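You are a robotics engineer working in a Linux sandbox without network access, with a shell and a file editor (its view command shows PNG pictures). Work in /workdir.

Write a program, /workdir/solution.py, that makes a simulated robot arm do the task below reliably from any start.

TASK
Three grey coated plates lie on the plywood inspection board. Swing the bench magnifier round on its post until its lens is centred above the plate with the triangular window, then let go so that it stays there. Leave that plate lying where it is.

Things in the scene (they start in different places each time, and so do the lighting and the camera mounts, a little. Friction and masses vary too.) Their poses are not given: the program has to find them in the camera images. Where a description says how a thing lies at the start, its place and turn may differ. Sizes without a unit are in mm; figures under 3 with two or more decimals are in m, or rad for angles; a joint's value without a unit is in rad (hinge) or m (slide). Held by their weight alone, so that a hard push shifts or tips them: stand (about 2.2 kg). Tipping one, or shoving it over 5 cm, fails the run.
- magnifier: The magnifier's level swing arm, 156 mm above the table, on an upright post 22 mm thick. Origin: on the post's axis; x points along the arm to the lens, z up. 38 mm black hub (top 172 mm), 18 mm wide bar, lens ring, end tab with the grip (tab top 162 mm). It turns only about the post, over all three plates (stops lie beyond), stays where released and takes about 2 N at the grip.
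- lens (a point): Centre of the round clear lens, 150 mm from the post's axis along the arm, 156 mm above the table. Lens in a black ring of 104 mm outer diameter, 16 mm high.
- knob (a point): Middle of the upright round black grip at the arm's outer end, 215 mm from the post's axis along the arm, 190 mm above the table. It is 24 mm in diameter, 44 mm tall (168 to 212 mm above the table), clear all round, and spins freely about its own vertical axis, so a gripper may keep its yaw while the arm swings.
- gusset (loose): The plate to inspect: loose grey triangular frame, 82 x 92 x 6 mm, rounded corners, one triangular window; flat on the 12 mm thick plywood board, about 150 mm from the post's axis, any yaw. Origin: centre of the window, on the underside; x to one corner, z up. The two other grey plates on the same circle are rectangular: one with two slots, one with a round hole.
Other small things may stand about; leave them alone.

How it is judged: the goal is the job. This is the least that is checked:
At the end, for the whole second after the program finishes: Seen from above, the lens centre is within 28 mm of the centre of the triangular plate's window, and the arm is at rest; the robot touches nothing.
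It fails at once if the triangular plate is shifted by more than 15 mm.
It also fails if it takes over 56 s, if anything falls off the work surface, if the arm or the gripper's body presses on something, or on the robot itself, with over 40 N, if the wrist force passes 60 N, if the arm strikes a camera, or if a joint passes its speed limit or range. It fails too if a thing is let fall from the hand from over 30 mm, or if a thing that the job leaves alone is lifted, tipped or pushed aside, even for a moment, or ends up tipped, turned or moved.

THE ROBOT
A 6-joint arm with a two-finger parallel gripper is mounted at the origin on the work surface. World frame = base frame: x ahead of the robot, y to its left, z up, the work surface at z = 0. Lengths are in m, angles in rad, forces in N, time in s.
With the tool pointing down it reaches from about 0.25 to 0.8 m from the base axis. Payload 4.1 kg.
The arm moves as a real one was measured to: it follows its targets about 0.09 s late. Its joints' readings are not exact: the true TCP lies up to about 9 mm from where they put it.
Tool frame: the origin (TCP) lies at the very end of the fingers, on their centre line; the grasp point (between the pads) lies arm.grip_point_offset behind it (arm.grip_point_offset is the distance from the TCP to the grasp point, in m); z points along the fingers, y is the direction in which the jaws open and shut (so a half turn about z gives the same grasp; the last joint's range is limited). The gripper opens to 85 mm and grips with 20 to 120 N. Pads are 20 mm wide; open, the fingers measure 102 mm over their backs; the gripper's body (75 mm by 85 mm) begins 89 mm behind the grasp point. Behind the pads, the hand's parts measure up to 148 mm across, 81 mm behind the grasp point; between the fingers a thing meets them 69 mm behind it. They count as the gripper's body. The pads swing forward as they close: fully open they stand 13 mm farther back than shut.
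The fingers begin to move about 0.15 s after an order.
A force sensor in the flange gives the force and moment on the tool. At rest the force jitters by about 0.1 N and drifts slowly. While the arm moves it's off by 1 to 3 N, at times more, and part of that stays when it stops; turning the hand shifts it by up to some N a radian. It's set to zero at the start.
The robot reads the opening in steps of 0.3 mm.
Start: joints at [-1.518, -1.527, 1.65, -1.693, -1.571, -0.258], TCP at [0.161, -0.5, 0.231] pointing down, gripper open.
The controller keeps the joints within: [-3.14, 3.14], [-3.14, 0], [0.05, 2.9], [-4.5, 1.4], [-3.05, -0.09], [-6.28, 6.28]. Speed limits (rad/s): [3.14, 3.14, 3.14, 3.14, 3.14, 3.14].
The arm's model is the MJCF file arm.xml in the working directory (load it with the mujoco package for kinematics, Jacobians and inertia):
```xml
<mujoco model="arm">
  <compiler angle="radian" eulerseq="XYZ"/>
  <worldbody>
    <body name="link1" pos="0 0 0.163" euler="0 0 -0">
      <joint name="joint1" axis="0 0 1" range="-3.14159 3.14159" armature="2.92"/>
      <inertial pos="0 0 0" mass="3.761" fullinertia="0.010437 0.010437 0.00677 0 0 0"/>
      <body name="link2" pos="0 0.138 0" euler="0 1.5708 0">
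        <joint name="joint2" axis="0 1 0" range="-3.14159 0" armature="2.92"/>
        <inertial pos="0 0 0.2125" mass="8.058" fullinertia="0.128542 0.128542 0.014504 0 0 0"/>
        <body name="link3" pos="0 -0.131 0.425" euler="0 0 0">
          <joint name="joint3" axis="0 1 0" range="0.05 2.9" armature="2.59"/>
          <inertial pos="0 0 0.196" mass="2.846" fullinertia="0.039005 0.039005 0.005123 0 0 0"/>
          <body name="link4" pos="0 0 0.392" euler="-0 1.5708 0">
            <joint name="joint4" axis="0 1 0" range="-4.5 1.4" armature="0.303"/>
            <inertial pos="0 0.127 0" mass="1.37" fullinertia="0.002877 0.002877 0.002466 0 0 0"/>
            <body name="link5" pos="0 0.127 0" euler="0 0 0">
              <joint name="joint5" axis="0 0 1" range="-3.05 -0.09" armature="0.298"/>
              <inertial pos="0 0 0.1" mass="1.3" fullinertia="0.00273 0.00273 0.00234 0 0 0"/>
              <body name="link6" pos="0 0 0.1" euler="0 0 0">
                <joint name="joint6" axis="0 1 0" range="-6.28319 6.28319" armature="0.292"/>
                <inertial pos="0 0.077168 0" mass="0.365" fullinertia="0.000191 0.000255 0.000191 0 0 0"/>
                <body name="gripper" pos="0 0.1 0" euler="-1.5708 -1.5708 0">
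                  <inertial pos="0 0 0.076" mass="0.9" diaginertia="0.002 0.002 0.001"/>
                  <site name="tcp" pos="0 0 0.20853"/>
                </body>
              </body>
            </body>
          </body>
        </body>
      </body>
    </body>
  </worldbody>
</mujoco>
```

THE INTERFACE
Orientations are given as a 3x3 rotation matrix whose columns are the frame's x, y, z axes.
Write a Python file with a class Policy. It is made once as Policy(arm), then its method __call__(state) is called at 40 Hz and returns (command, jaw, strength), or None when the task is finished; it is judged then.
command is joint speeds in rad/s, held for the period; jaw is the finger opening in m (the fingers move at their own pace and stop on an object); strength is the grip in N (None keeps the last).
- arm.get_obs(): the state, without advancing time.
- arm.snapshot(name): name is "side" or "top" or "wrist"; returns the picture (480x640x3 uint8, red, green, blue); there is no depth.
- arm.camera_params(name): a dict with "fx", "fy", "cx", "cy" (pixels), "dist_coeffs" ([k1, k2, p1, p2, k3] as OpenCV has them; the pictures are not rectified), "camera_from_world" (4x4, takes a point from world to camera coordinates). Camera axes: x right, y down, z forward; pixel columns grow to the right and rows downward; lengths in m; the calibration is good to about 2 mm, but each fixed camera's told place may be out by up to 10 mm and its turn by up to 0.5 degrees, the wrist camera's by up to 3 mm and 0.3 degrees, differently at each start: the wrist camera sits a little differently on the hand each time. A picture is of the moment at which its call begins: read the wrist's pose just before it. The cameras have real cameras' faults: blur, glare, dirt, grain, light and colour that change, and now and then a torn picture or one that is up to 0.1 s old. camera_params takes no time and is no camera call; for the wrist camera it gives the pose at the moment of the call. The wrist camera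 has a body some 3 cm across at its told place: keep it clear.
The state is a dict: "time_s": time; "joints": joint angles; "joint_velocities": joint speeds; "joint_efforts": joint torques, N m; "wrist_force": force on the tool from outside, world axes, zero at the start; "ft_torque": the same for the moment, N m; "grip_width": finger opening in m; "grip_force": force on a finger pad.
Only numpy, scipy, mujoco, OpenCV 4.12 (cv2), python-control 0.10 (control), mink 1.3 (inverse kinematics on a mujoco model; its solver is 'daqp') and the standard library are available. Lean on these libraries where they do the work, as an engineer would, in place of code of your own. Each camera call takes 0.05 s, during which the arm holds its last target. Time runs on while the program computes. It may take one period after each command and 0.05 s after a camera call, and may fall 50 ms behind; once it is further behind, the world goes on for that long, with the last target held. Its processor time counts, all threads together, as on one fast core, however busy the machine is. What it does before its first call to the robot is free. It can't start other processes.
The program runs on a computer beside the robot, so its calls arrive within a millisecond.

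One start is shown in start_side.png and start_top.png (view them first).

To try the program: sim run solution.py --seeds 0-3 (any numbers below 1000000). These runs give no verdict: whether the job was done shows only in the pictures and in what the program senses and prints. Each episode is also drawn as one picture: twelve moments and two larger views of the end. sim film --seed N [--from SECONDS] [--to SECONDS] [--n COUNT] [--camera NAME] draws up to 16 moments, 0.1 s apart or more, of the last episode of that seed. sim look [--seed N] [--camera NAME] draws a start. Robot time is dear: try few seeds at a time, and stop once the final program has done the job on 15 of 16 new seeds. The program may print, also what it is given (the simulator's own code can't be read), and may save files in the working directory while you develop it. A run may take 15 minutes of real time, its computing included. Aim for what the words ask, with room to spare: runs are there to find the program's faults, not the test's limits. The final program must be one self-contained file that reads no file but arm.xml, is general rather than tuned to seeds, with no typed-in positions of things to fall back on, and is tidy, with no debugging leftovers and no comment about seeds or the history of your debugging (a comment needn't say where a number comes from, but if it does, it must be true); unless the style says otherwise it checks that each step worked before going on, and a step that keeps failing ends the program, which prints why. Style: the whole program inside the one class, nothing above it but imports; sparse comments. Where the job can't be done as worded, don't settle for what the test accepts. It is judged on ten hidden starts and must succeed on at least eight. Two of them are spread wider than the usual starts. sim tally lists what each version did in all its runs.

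View /workdir/start_side.png

View /workdir/start_top.png

```bash
cd /workdir; ls -la; sim --help; sim run --help; sim look --help; sim film --help; nproc
```

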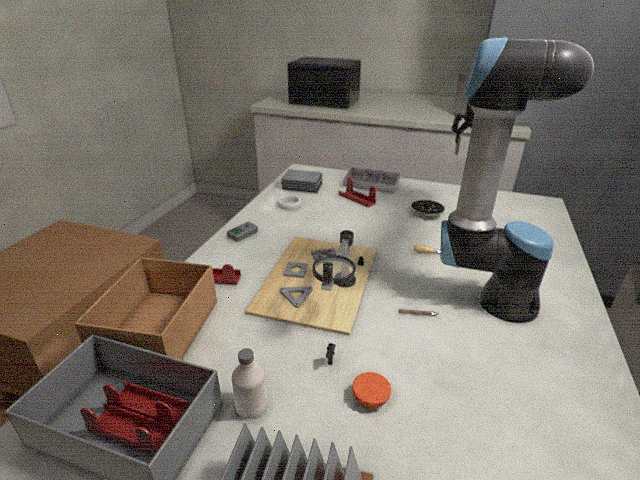

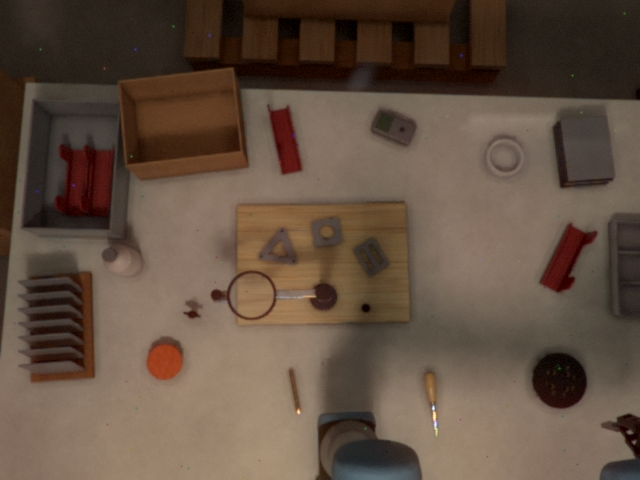

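```text
total 1068
drwxr-xr-x  3 agent agent   4096 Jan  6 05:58 .
drwxr-xr-x 23 root  root    4096 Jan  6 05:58 ..
-rw-r--r--  1 agent agent   1909 Jan  1  1970 arm.xml
drwxr-xr-x  2 agent agent   4096 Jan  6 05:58 pics
-rw-r--r--  1 agent agent 700222 Jan  1  1970 start_side.png
-rw-r--r--  1 agent agent 374213 Jan  1  1970 start_top.png
usage: sim [-h] {run,look,film,tally} ...

positional arguments:
  {run,look,film,tally}

options:
  -h, --help            show this help message and exit
usage: sim run [-h] [--seeds SEEDS] [--film] program

positional arguments:
  program

options:
  -h, --help     show this help message and exit
  --seeds SEEDS
  --film
usage: sim look [-h] [--seed SEED] [--camera CAMERA]

options:
  -h, --help       show this help message and exit
  --seed SEED
  --camera CAMERA
usage: sim film [-h] [--seed SEED] [--from START] [--to STOP] [--n N]
                [--camera CAMERA]

options:
  -h, --help       show this help message and exit
  --seed SEED
  --from START
  --to STOP
  --n N
  --camera CAMERA
4
```

```bash
cd /workdir; for s in 1 2 3 4 5 6 7 8; do sim look --seed $s --camera top; done; sim look --seed 1 --camera wrist; ls pics; python -c "import cv2,mink;print(cv2.__version__)"; sim tally
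```

```text
picture: /workdir/pics/look_1.png
picture: /workdir/pics/look_2.png
picture: /workdir/pics/look_3.png
picture: /workdir/pics/look_4.png
picture: /workdir/pics/look_5.png
picture: /workdir/pics/look_6.png
picture: /workdir/pics/look_7.png
picture: /workdir/pics/look_8.png
picture: /workdir/pics/look_9.png
look_1.png
look_2.png
look_3.png
look_4.png
look_5.png
look_6.png
look_7.png
look_8.png
look_9.png
4.12.0
no runs yet
```

```bash
cd /workdir; python -c "
import cv2,numpy as np
I=[cv2.imread(f'pics/look_{i}.png') for i in range(1,10)]
print([i.shape for i in I])
cv2.imwrite('m.png',np.vstack([np.hstack(I[k*3:k*3+3]) for k in range(3)]))"
```

View /workdir/m.png

```text
[(480, 640, 3), (480, 640, 3), (480, 640, 3), (480, 640, 3), (480, 640, 3), (480, 640, 3), (480, 640, 3), (480, 640, 3), (480, 640, 3)]
```

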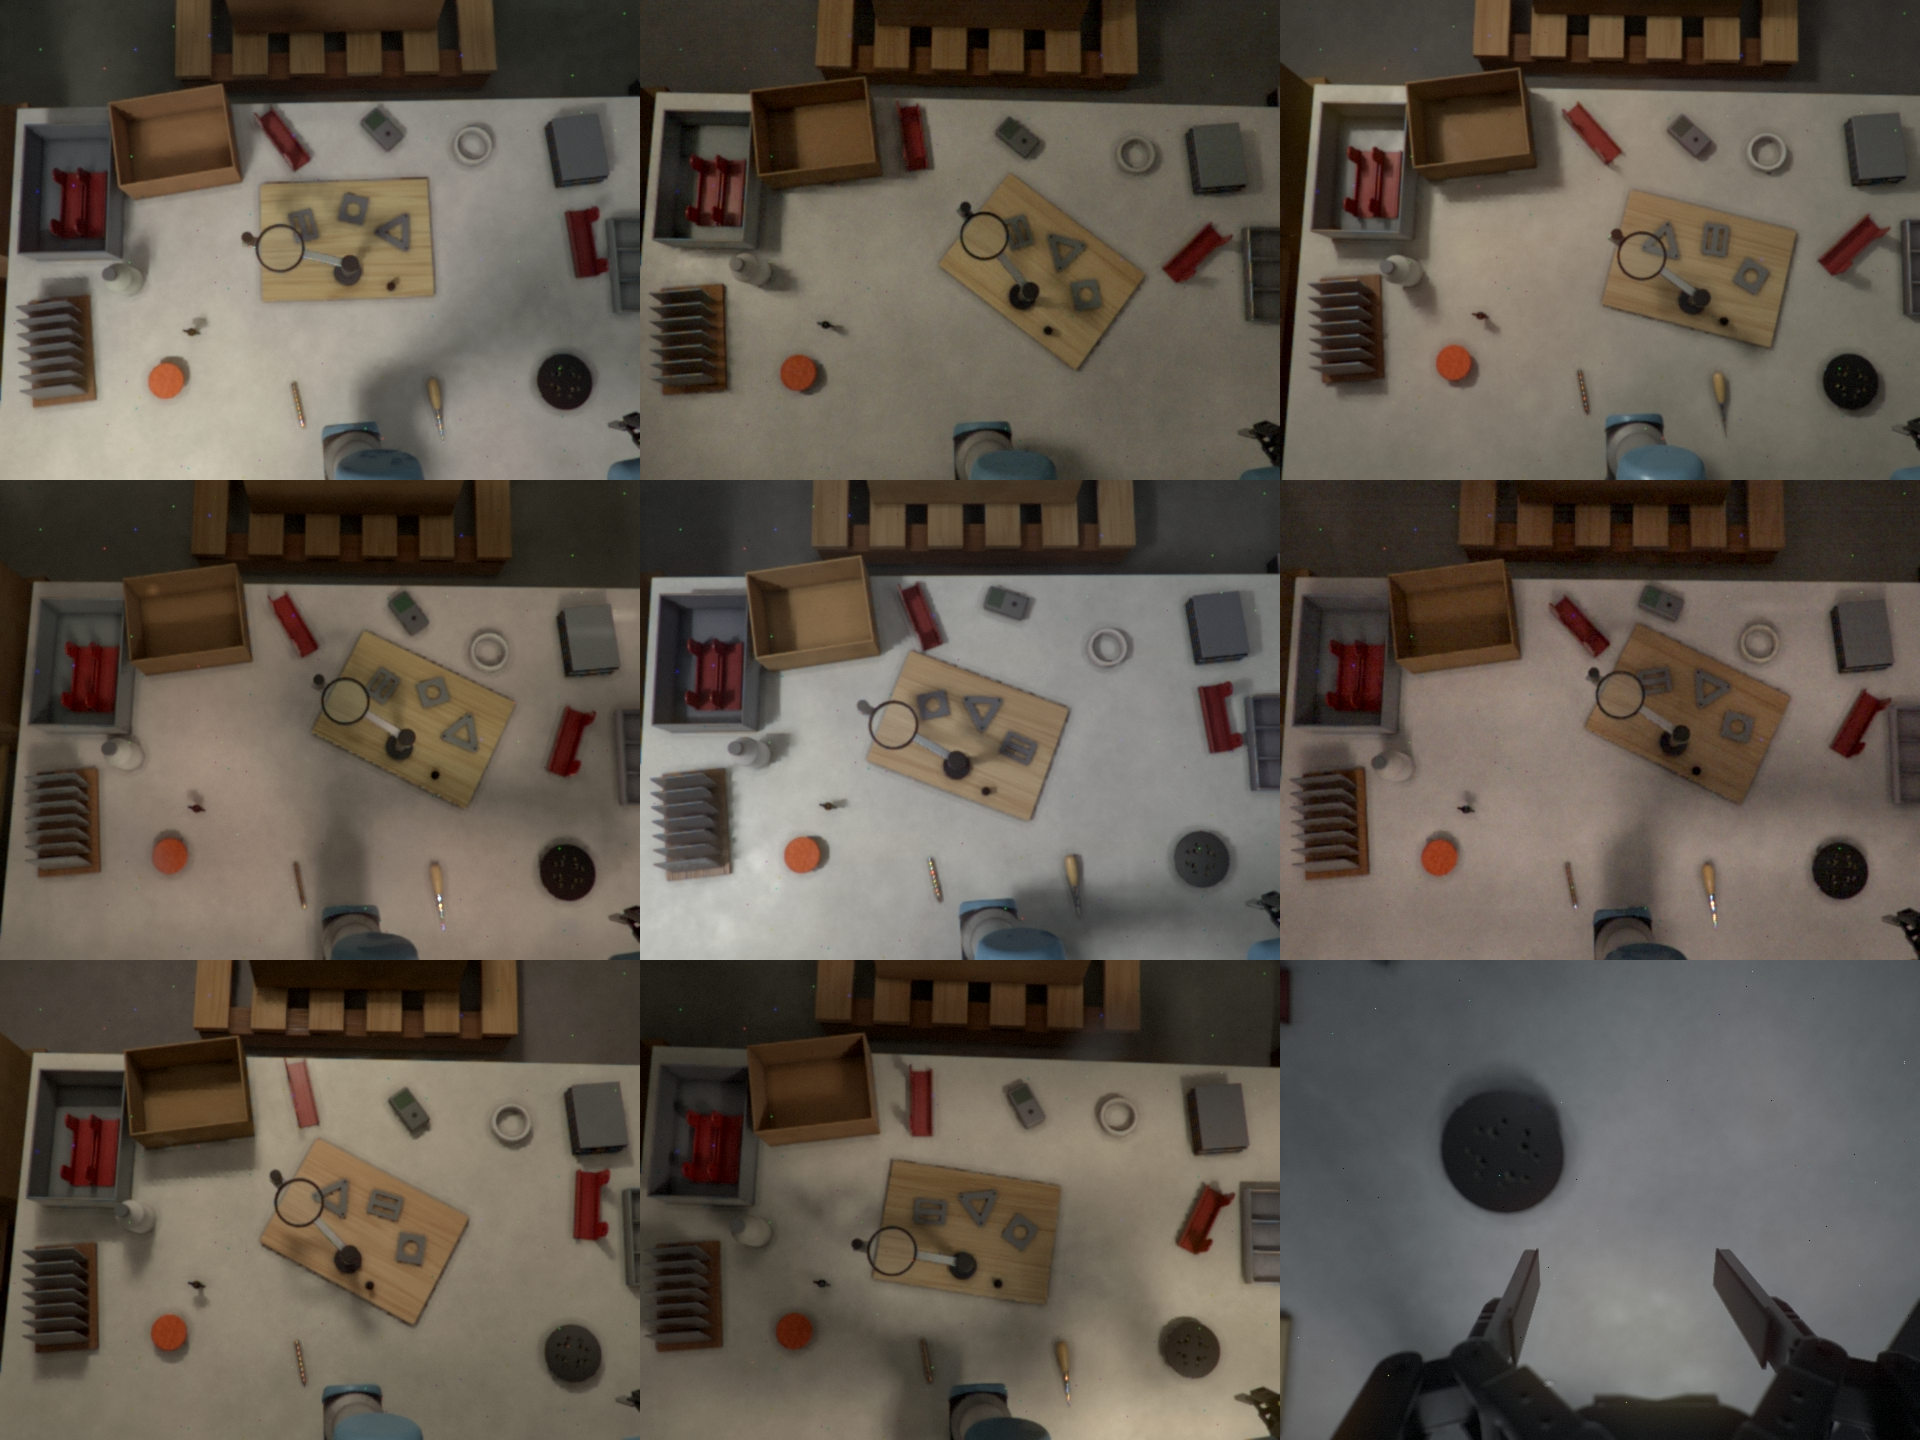

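```bash
cd /workdir; mkdir -p d; cat > probe.py <<'E'
import numpy as np, pickle
class Policy:
    def __init__(s,arm):
        np.set_printoptions(precision=4,suppress=True)
        print(arm.grip_point_offset, arm.get_obs())
        for n in ['top','side','wrist']:
            p=arm.camera_params(n); print(n,p); print(np.linalg.inv(p['camera_from_world']))
    def __call__(s,st): return None
E
sim run probe.py --seeds 1; python - <<'E'
import mujoco,numpy as np
m=mujoco.MjModel.from_xml_path('arm.xml');d=mujoco.MjData(m);d.qpos[:]=[-1.518, -1.527, 1.65, -1.693, -1.571, -0.258];mujoco.mj_forward(m,d);print(d.site_xpos,d.site_xmat.reshape(3,3).round(3))
E
```

```text
seed 1: ran (1.3 s)
  peaks (forces smoothed over 0.04 s; joint_speed as a share of its limit): {'wrist_N': 0.01, 'joint_speed': 0.0}
  printed:
    0.0188 {'time_s': 0.0, 'joints': array([-1.5181, -1.5271,  1.6496, -1.6932, -1.5708, -0.2581]), 'joint_velocities': array([-0.0006,  0.0002, -0.0014,  0.0009,  0.0007,  0.0009]), 'joint_efforts': array([  0.0046, -25.1165, -22.9084,  -2.4893,  -0.0021,   0.0037]), 'wrist_force': array([0., 0., 0.]), 'ft_torque': array([0.0048, 0.0032, 0.0018]), 'grip_force': 0.0, 'grip_width': 0.085248}
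    top {'fx': 614.5333333333333, 'fy': 614.5333333333333, 'cx': 326.0333333333333, 'cy': 254.4333333333333, 'dist_coeffs': array([-0.0057,  0.    ,  0.    ,  0.    ,  0.    ]), 'camera_from_world': array([[-0.0198, -0.9998, -0.0069,  0.0761],
           [-0.9888,  0.0206, -0.148 ,  0.5548],
           [ 0.1481,  0.0038, -0.989 ,  1.3593],
           [ 0.    ,  0.    ,  0.    ,  1.    ]])}
    [[-0.0198 -0.9888  0.1481  0.3487]
     [-0.9998  0.0206  0.0038  0.0594]
     [-0.0069 -0.148  -0.989   1.427 ]
     [ 0.      0.      0.      1.    ]]
    side {'fx': 413.4266666666666, 'fy': 413.4266666666666, 'cx': 319.5, 'cy': 239.5, 'dist_coeffs': array([-0.,  0.,  0.,  0.,  0.]), 'camera_from_world': array([[-0.9522, -0.3049, -0.0179,  0.5392],
           [-0.1338,  0.4692, -0.8729,  0.1635],
           [ 0.2745, -0.8288, -0.4876,  1.1166],
           [ 0.    ,  0.    ,  0.    ,  1.    ]])}
    [[-0.9522 -0.1338  0.2745  0.2288]
     [-0.3049  0.4692 -0.8288  1.0131]
     [-0.0179 -0.8729 -0.4876  0.6968]
     [ 0.      0.      0.      1.    ]]
    wrist {'fx': 390.76, 'fy': 390.24, 'cx': 317.52, 'cy': 240.43, 'dist_coeffs': array([-0.0522,  0.0589,  0.0002,  0.0008, -0.0194]), 'camera_from_world': array([[-0.952 , -0.3061, -0.0003,  0.0151],
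           [-0.2947,  0.9162,  0.2717,  0.4697],
           [-0.0829,  0.2587, -0.9624,  0.5687],
           [ 0.    ,  0.    ,  0.    ,  1.    ]])}
    [[-0.952  -0.2947 -0.0829  0.2   ]
     [-0.3061  0.9162  0.2587 -0.5729]
     [-0.0003  0.2717 -0.9624  0.4197]
     [ 0.      0.      0.      1.    ]]
1 run
[[ 0.16052618 -0.49962445  0.23088619]] [[ 0.306 -0.952 -0.   ]
 [-0.952 -0.306  0.001]
 [-0.001 -0.    -1.   ]]
```

```bash
cd /workdir; cat > probe.py <<'E'
import numpy as np, pickle, mujoco, os, cv2
from scipy.spatial.transform import Rotation as Rot
class Policy:
    def __init__(s,arm):
        s.arm=arm; s.m=mujoco.MjModel.from_xml_path('arm.xml'); s.d=mujoco.MjData(s.m); s.g=s.run(); s.rec=[]
    def fk(s,q):
        s.d.qpos[:]=q; mujoco.mj_forward(s.m,s.d); return s.d.site_xpos[0].copy(), s.d.site_xmat[0].reshape(3,3).copy()
    def ik(s,p,yaw,q):
        c,n=np.cos(yaw),np.sin(yaw); R=np.array([[c,n,0],[n,-c,0],[0,0,-1]]); q=q.copy()
        for i in range(100):
            a,b=s.fk(q); J=np.zeros((6,6)); mujoco.mj_jacSite(s.m,s.d,J[:3],J[3:],0)
            q+=np.clip(np.linalg.solve(J,np.r_[p-a,Rot.from_matrix(R@b.T).as_rotvec()]),-.1,.1)
        return q
    def shot(s,n):
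        p=s.arm.camera_params(n); s.rec.append((n,p,s.arm.snapshot(n)))
    def go(s,p,yaw,T):
        q0=s.st['joints']; q=s.ik(np.array(p),yaw,q0); N=int(T*40)
        for i in range(N):
            u=(i+.5)/N; yield (q-q0)/T*30*u*u*(1-u)**2
        for i in range(12): yield np.zeros(6)
        print(s.st['time_s'],s.fk(s.st['joints'])[0]-p)
    def run(s):
        for i in range(3): s.shot('top')
        s.shot('side')
        yield from s.go([.48,0,.36],0,2.5)
        s.shot('wrist'); s.shot('wrist')
        yield from s.go([.47,.12,.29],.8,1.5)
        s.shot('wrist')
        k=len(os.listdir('d')); pickle.dump(s.rec,open(f'd/p{k}_{int(s.rec[0][2].sum())%1000}.pk','wb'))
    def __call__(s,st):
        s.st=st; v=next(s.g,None)
        return None if v is None else (v,.085,None)
E
sim run probe.py --seeds 1-4; ls d; python -c "
import cv2,numpy as np,pickle,glob
R=[pickle.load(open(f,'rb')) for f in sorted(glob.glob('d/p*.pk'))]
cv2.imwrite('m.png',np.vstack([np.hstack([r[k][2][...,::-1] for k in (4,6)]) for r in R]))"
```

View /workdir/m.png

```text
seed 1: ran (6.25 s)
  peaks (forces smoothed over 0.04 s; joint_speed as a share of its limit): {'wrist_N': 0.79, 'joint_speed': 0.29}
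  printed:
    3.0 [-3.30363121e-07 -8.11710253e-07  4.73492877e-06]
    4.9 [ 2.33704247e-06  2.84909840e-06 -3.32597181e-06]
seed 2: ran (6.25 s)
  peaks (forces smoothed over 0.04 s; joint_speed as a share of its limit): {'wrist_N': 0.79, 'joint_speed': 0.29}
  printed:
    3.0 [ 3.22479582e-06 -1.84527326e-06  5.93498438e-06]
    4.9 [-5.06441735e-06  3.07048409e-06 -5.72586932e-06]
seed 3: ran (6.25 s)
  peaks (forces smoothed over 0.04 s; joint_speed as a share of its limit): {'wrist_N': 0.79, 'joint_speed': 0.29}
  printed:
    3.0 [-1.36391309e-06  1.39310712e-06  4.73497341e-06]
    4.9 [-1.44696951e-06 -2.63461009e-06  1.06845372e-06]
seed 4: ran (6.25 s)
  peaks (forces smoothed over 0.04 s; joint_speed as a share of its limit): {'wrist_N': 0.79, 'joint_speed': 0.29}
  printed:
    3.0 [1.98823910e-06 2.36986724e-06 1.14660145e-05]
    4.9 [-8.66679701e-08 -7.82424165e-07 -5.41831425e-06]
seed 1 drawn, picture: /workdir/pics/film_5_1.png
seed 2 drawn, picture: /workdir/pics/film_5_2.png
seed 3 drawn, picture: /workdir/pics/film_5_3.png
seed 4 drawn, picture: /workdir/pics/film_5_4.png
4 run
p0_71.pk
p1_326.pk
p2_889.pk
p3_424.pk
```

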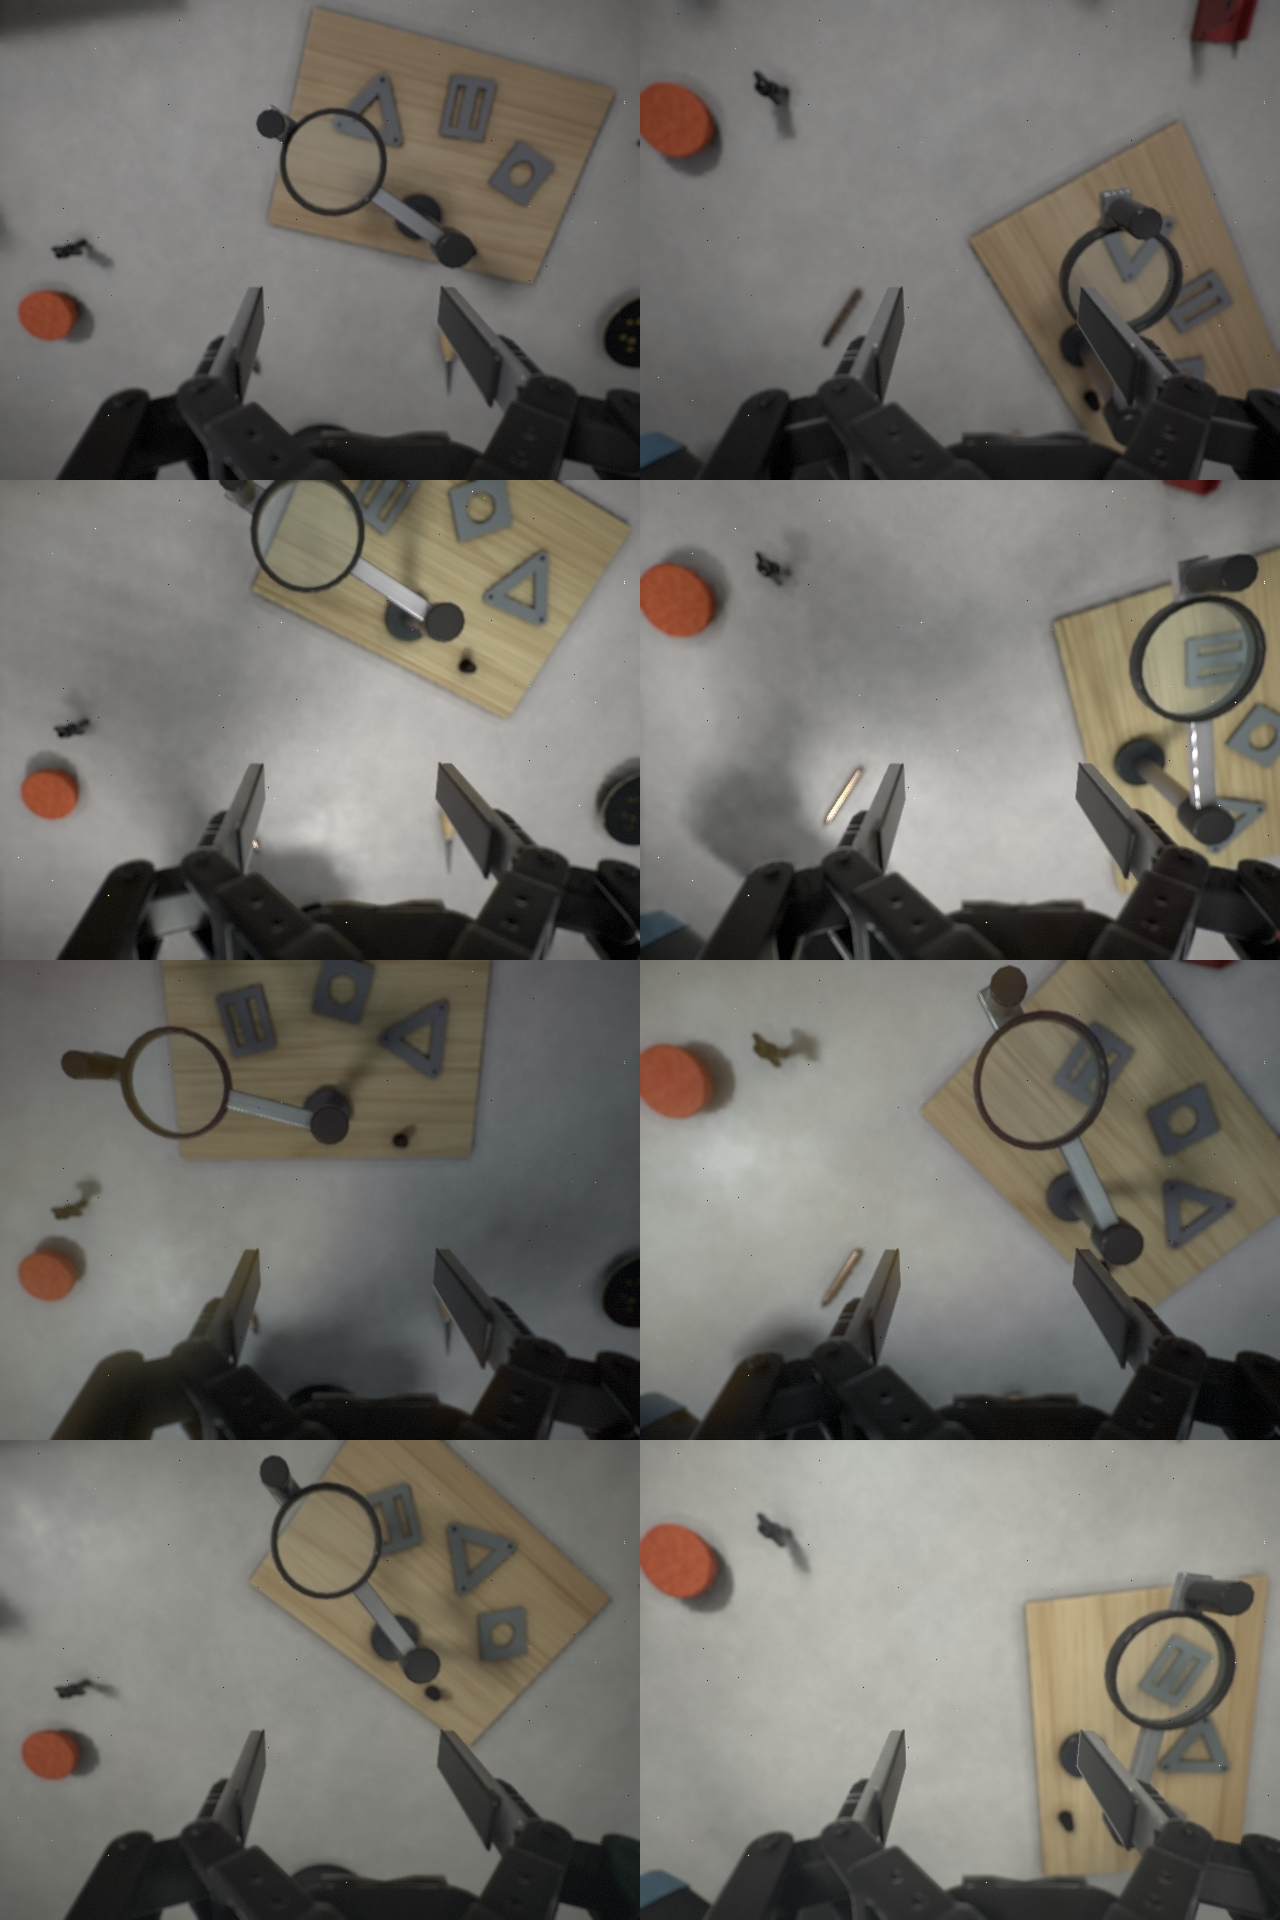

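```bash
cd /workdir; cat > u.py <<'E'
import cv2,numpy as np,pickle,glob
R=[pickle.load(open(f,'rb')) for f in sorted(glob.glob('d/p*.pk'))]
def proj(c,P):
    T=np.array(c['camera_from_world']);K=np.array([[c['fx'],0,c['cx']],[0,c['fy'],c['cy']],[0,0,1]])
    return cv2.projectPoints(P.reshape(-1,3),cv2.Rodrigues(T[:3,:3])[0],T[:3,3],K,np.array(c['dist_coeffs']))[0].reshape(*P.shape[:-1],2).astype('f4')
def rect(c,im,z,cen,half,res):
    g=np.arange(-half,half,res);X,Y=np.meshgrid(cen[0]+g,cen[1]+g);uv=proj(c,np.dstack([X,Y,X*0+z]))
    return cv2.remap(im,uv,None,cv2.INTER_CUBIC)
E
python -c "
from u import *
rows=[]
for r in R:
    rows.append(np.hstack([rect(r[k][1],r[k][2],z,(.54,0),.24,.001) for k,z in [(0,.156),(4,.156),(0,.018),(4,.018)]]))
cv2.imwrite('m.png',np.clip(np.vstack(rows)[...,::-1]*1.4,0,255))"
```

View /workdir/m.png

```text
[ WARN:0@4.025] global loadsave.cpp:1063 imwrite_ Unsupported depth image for selected encoder is fallbacked to CV_8U.
```

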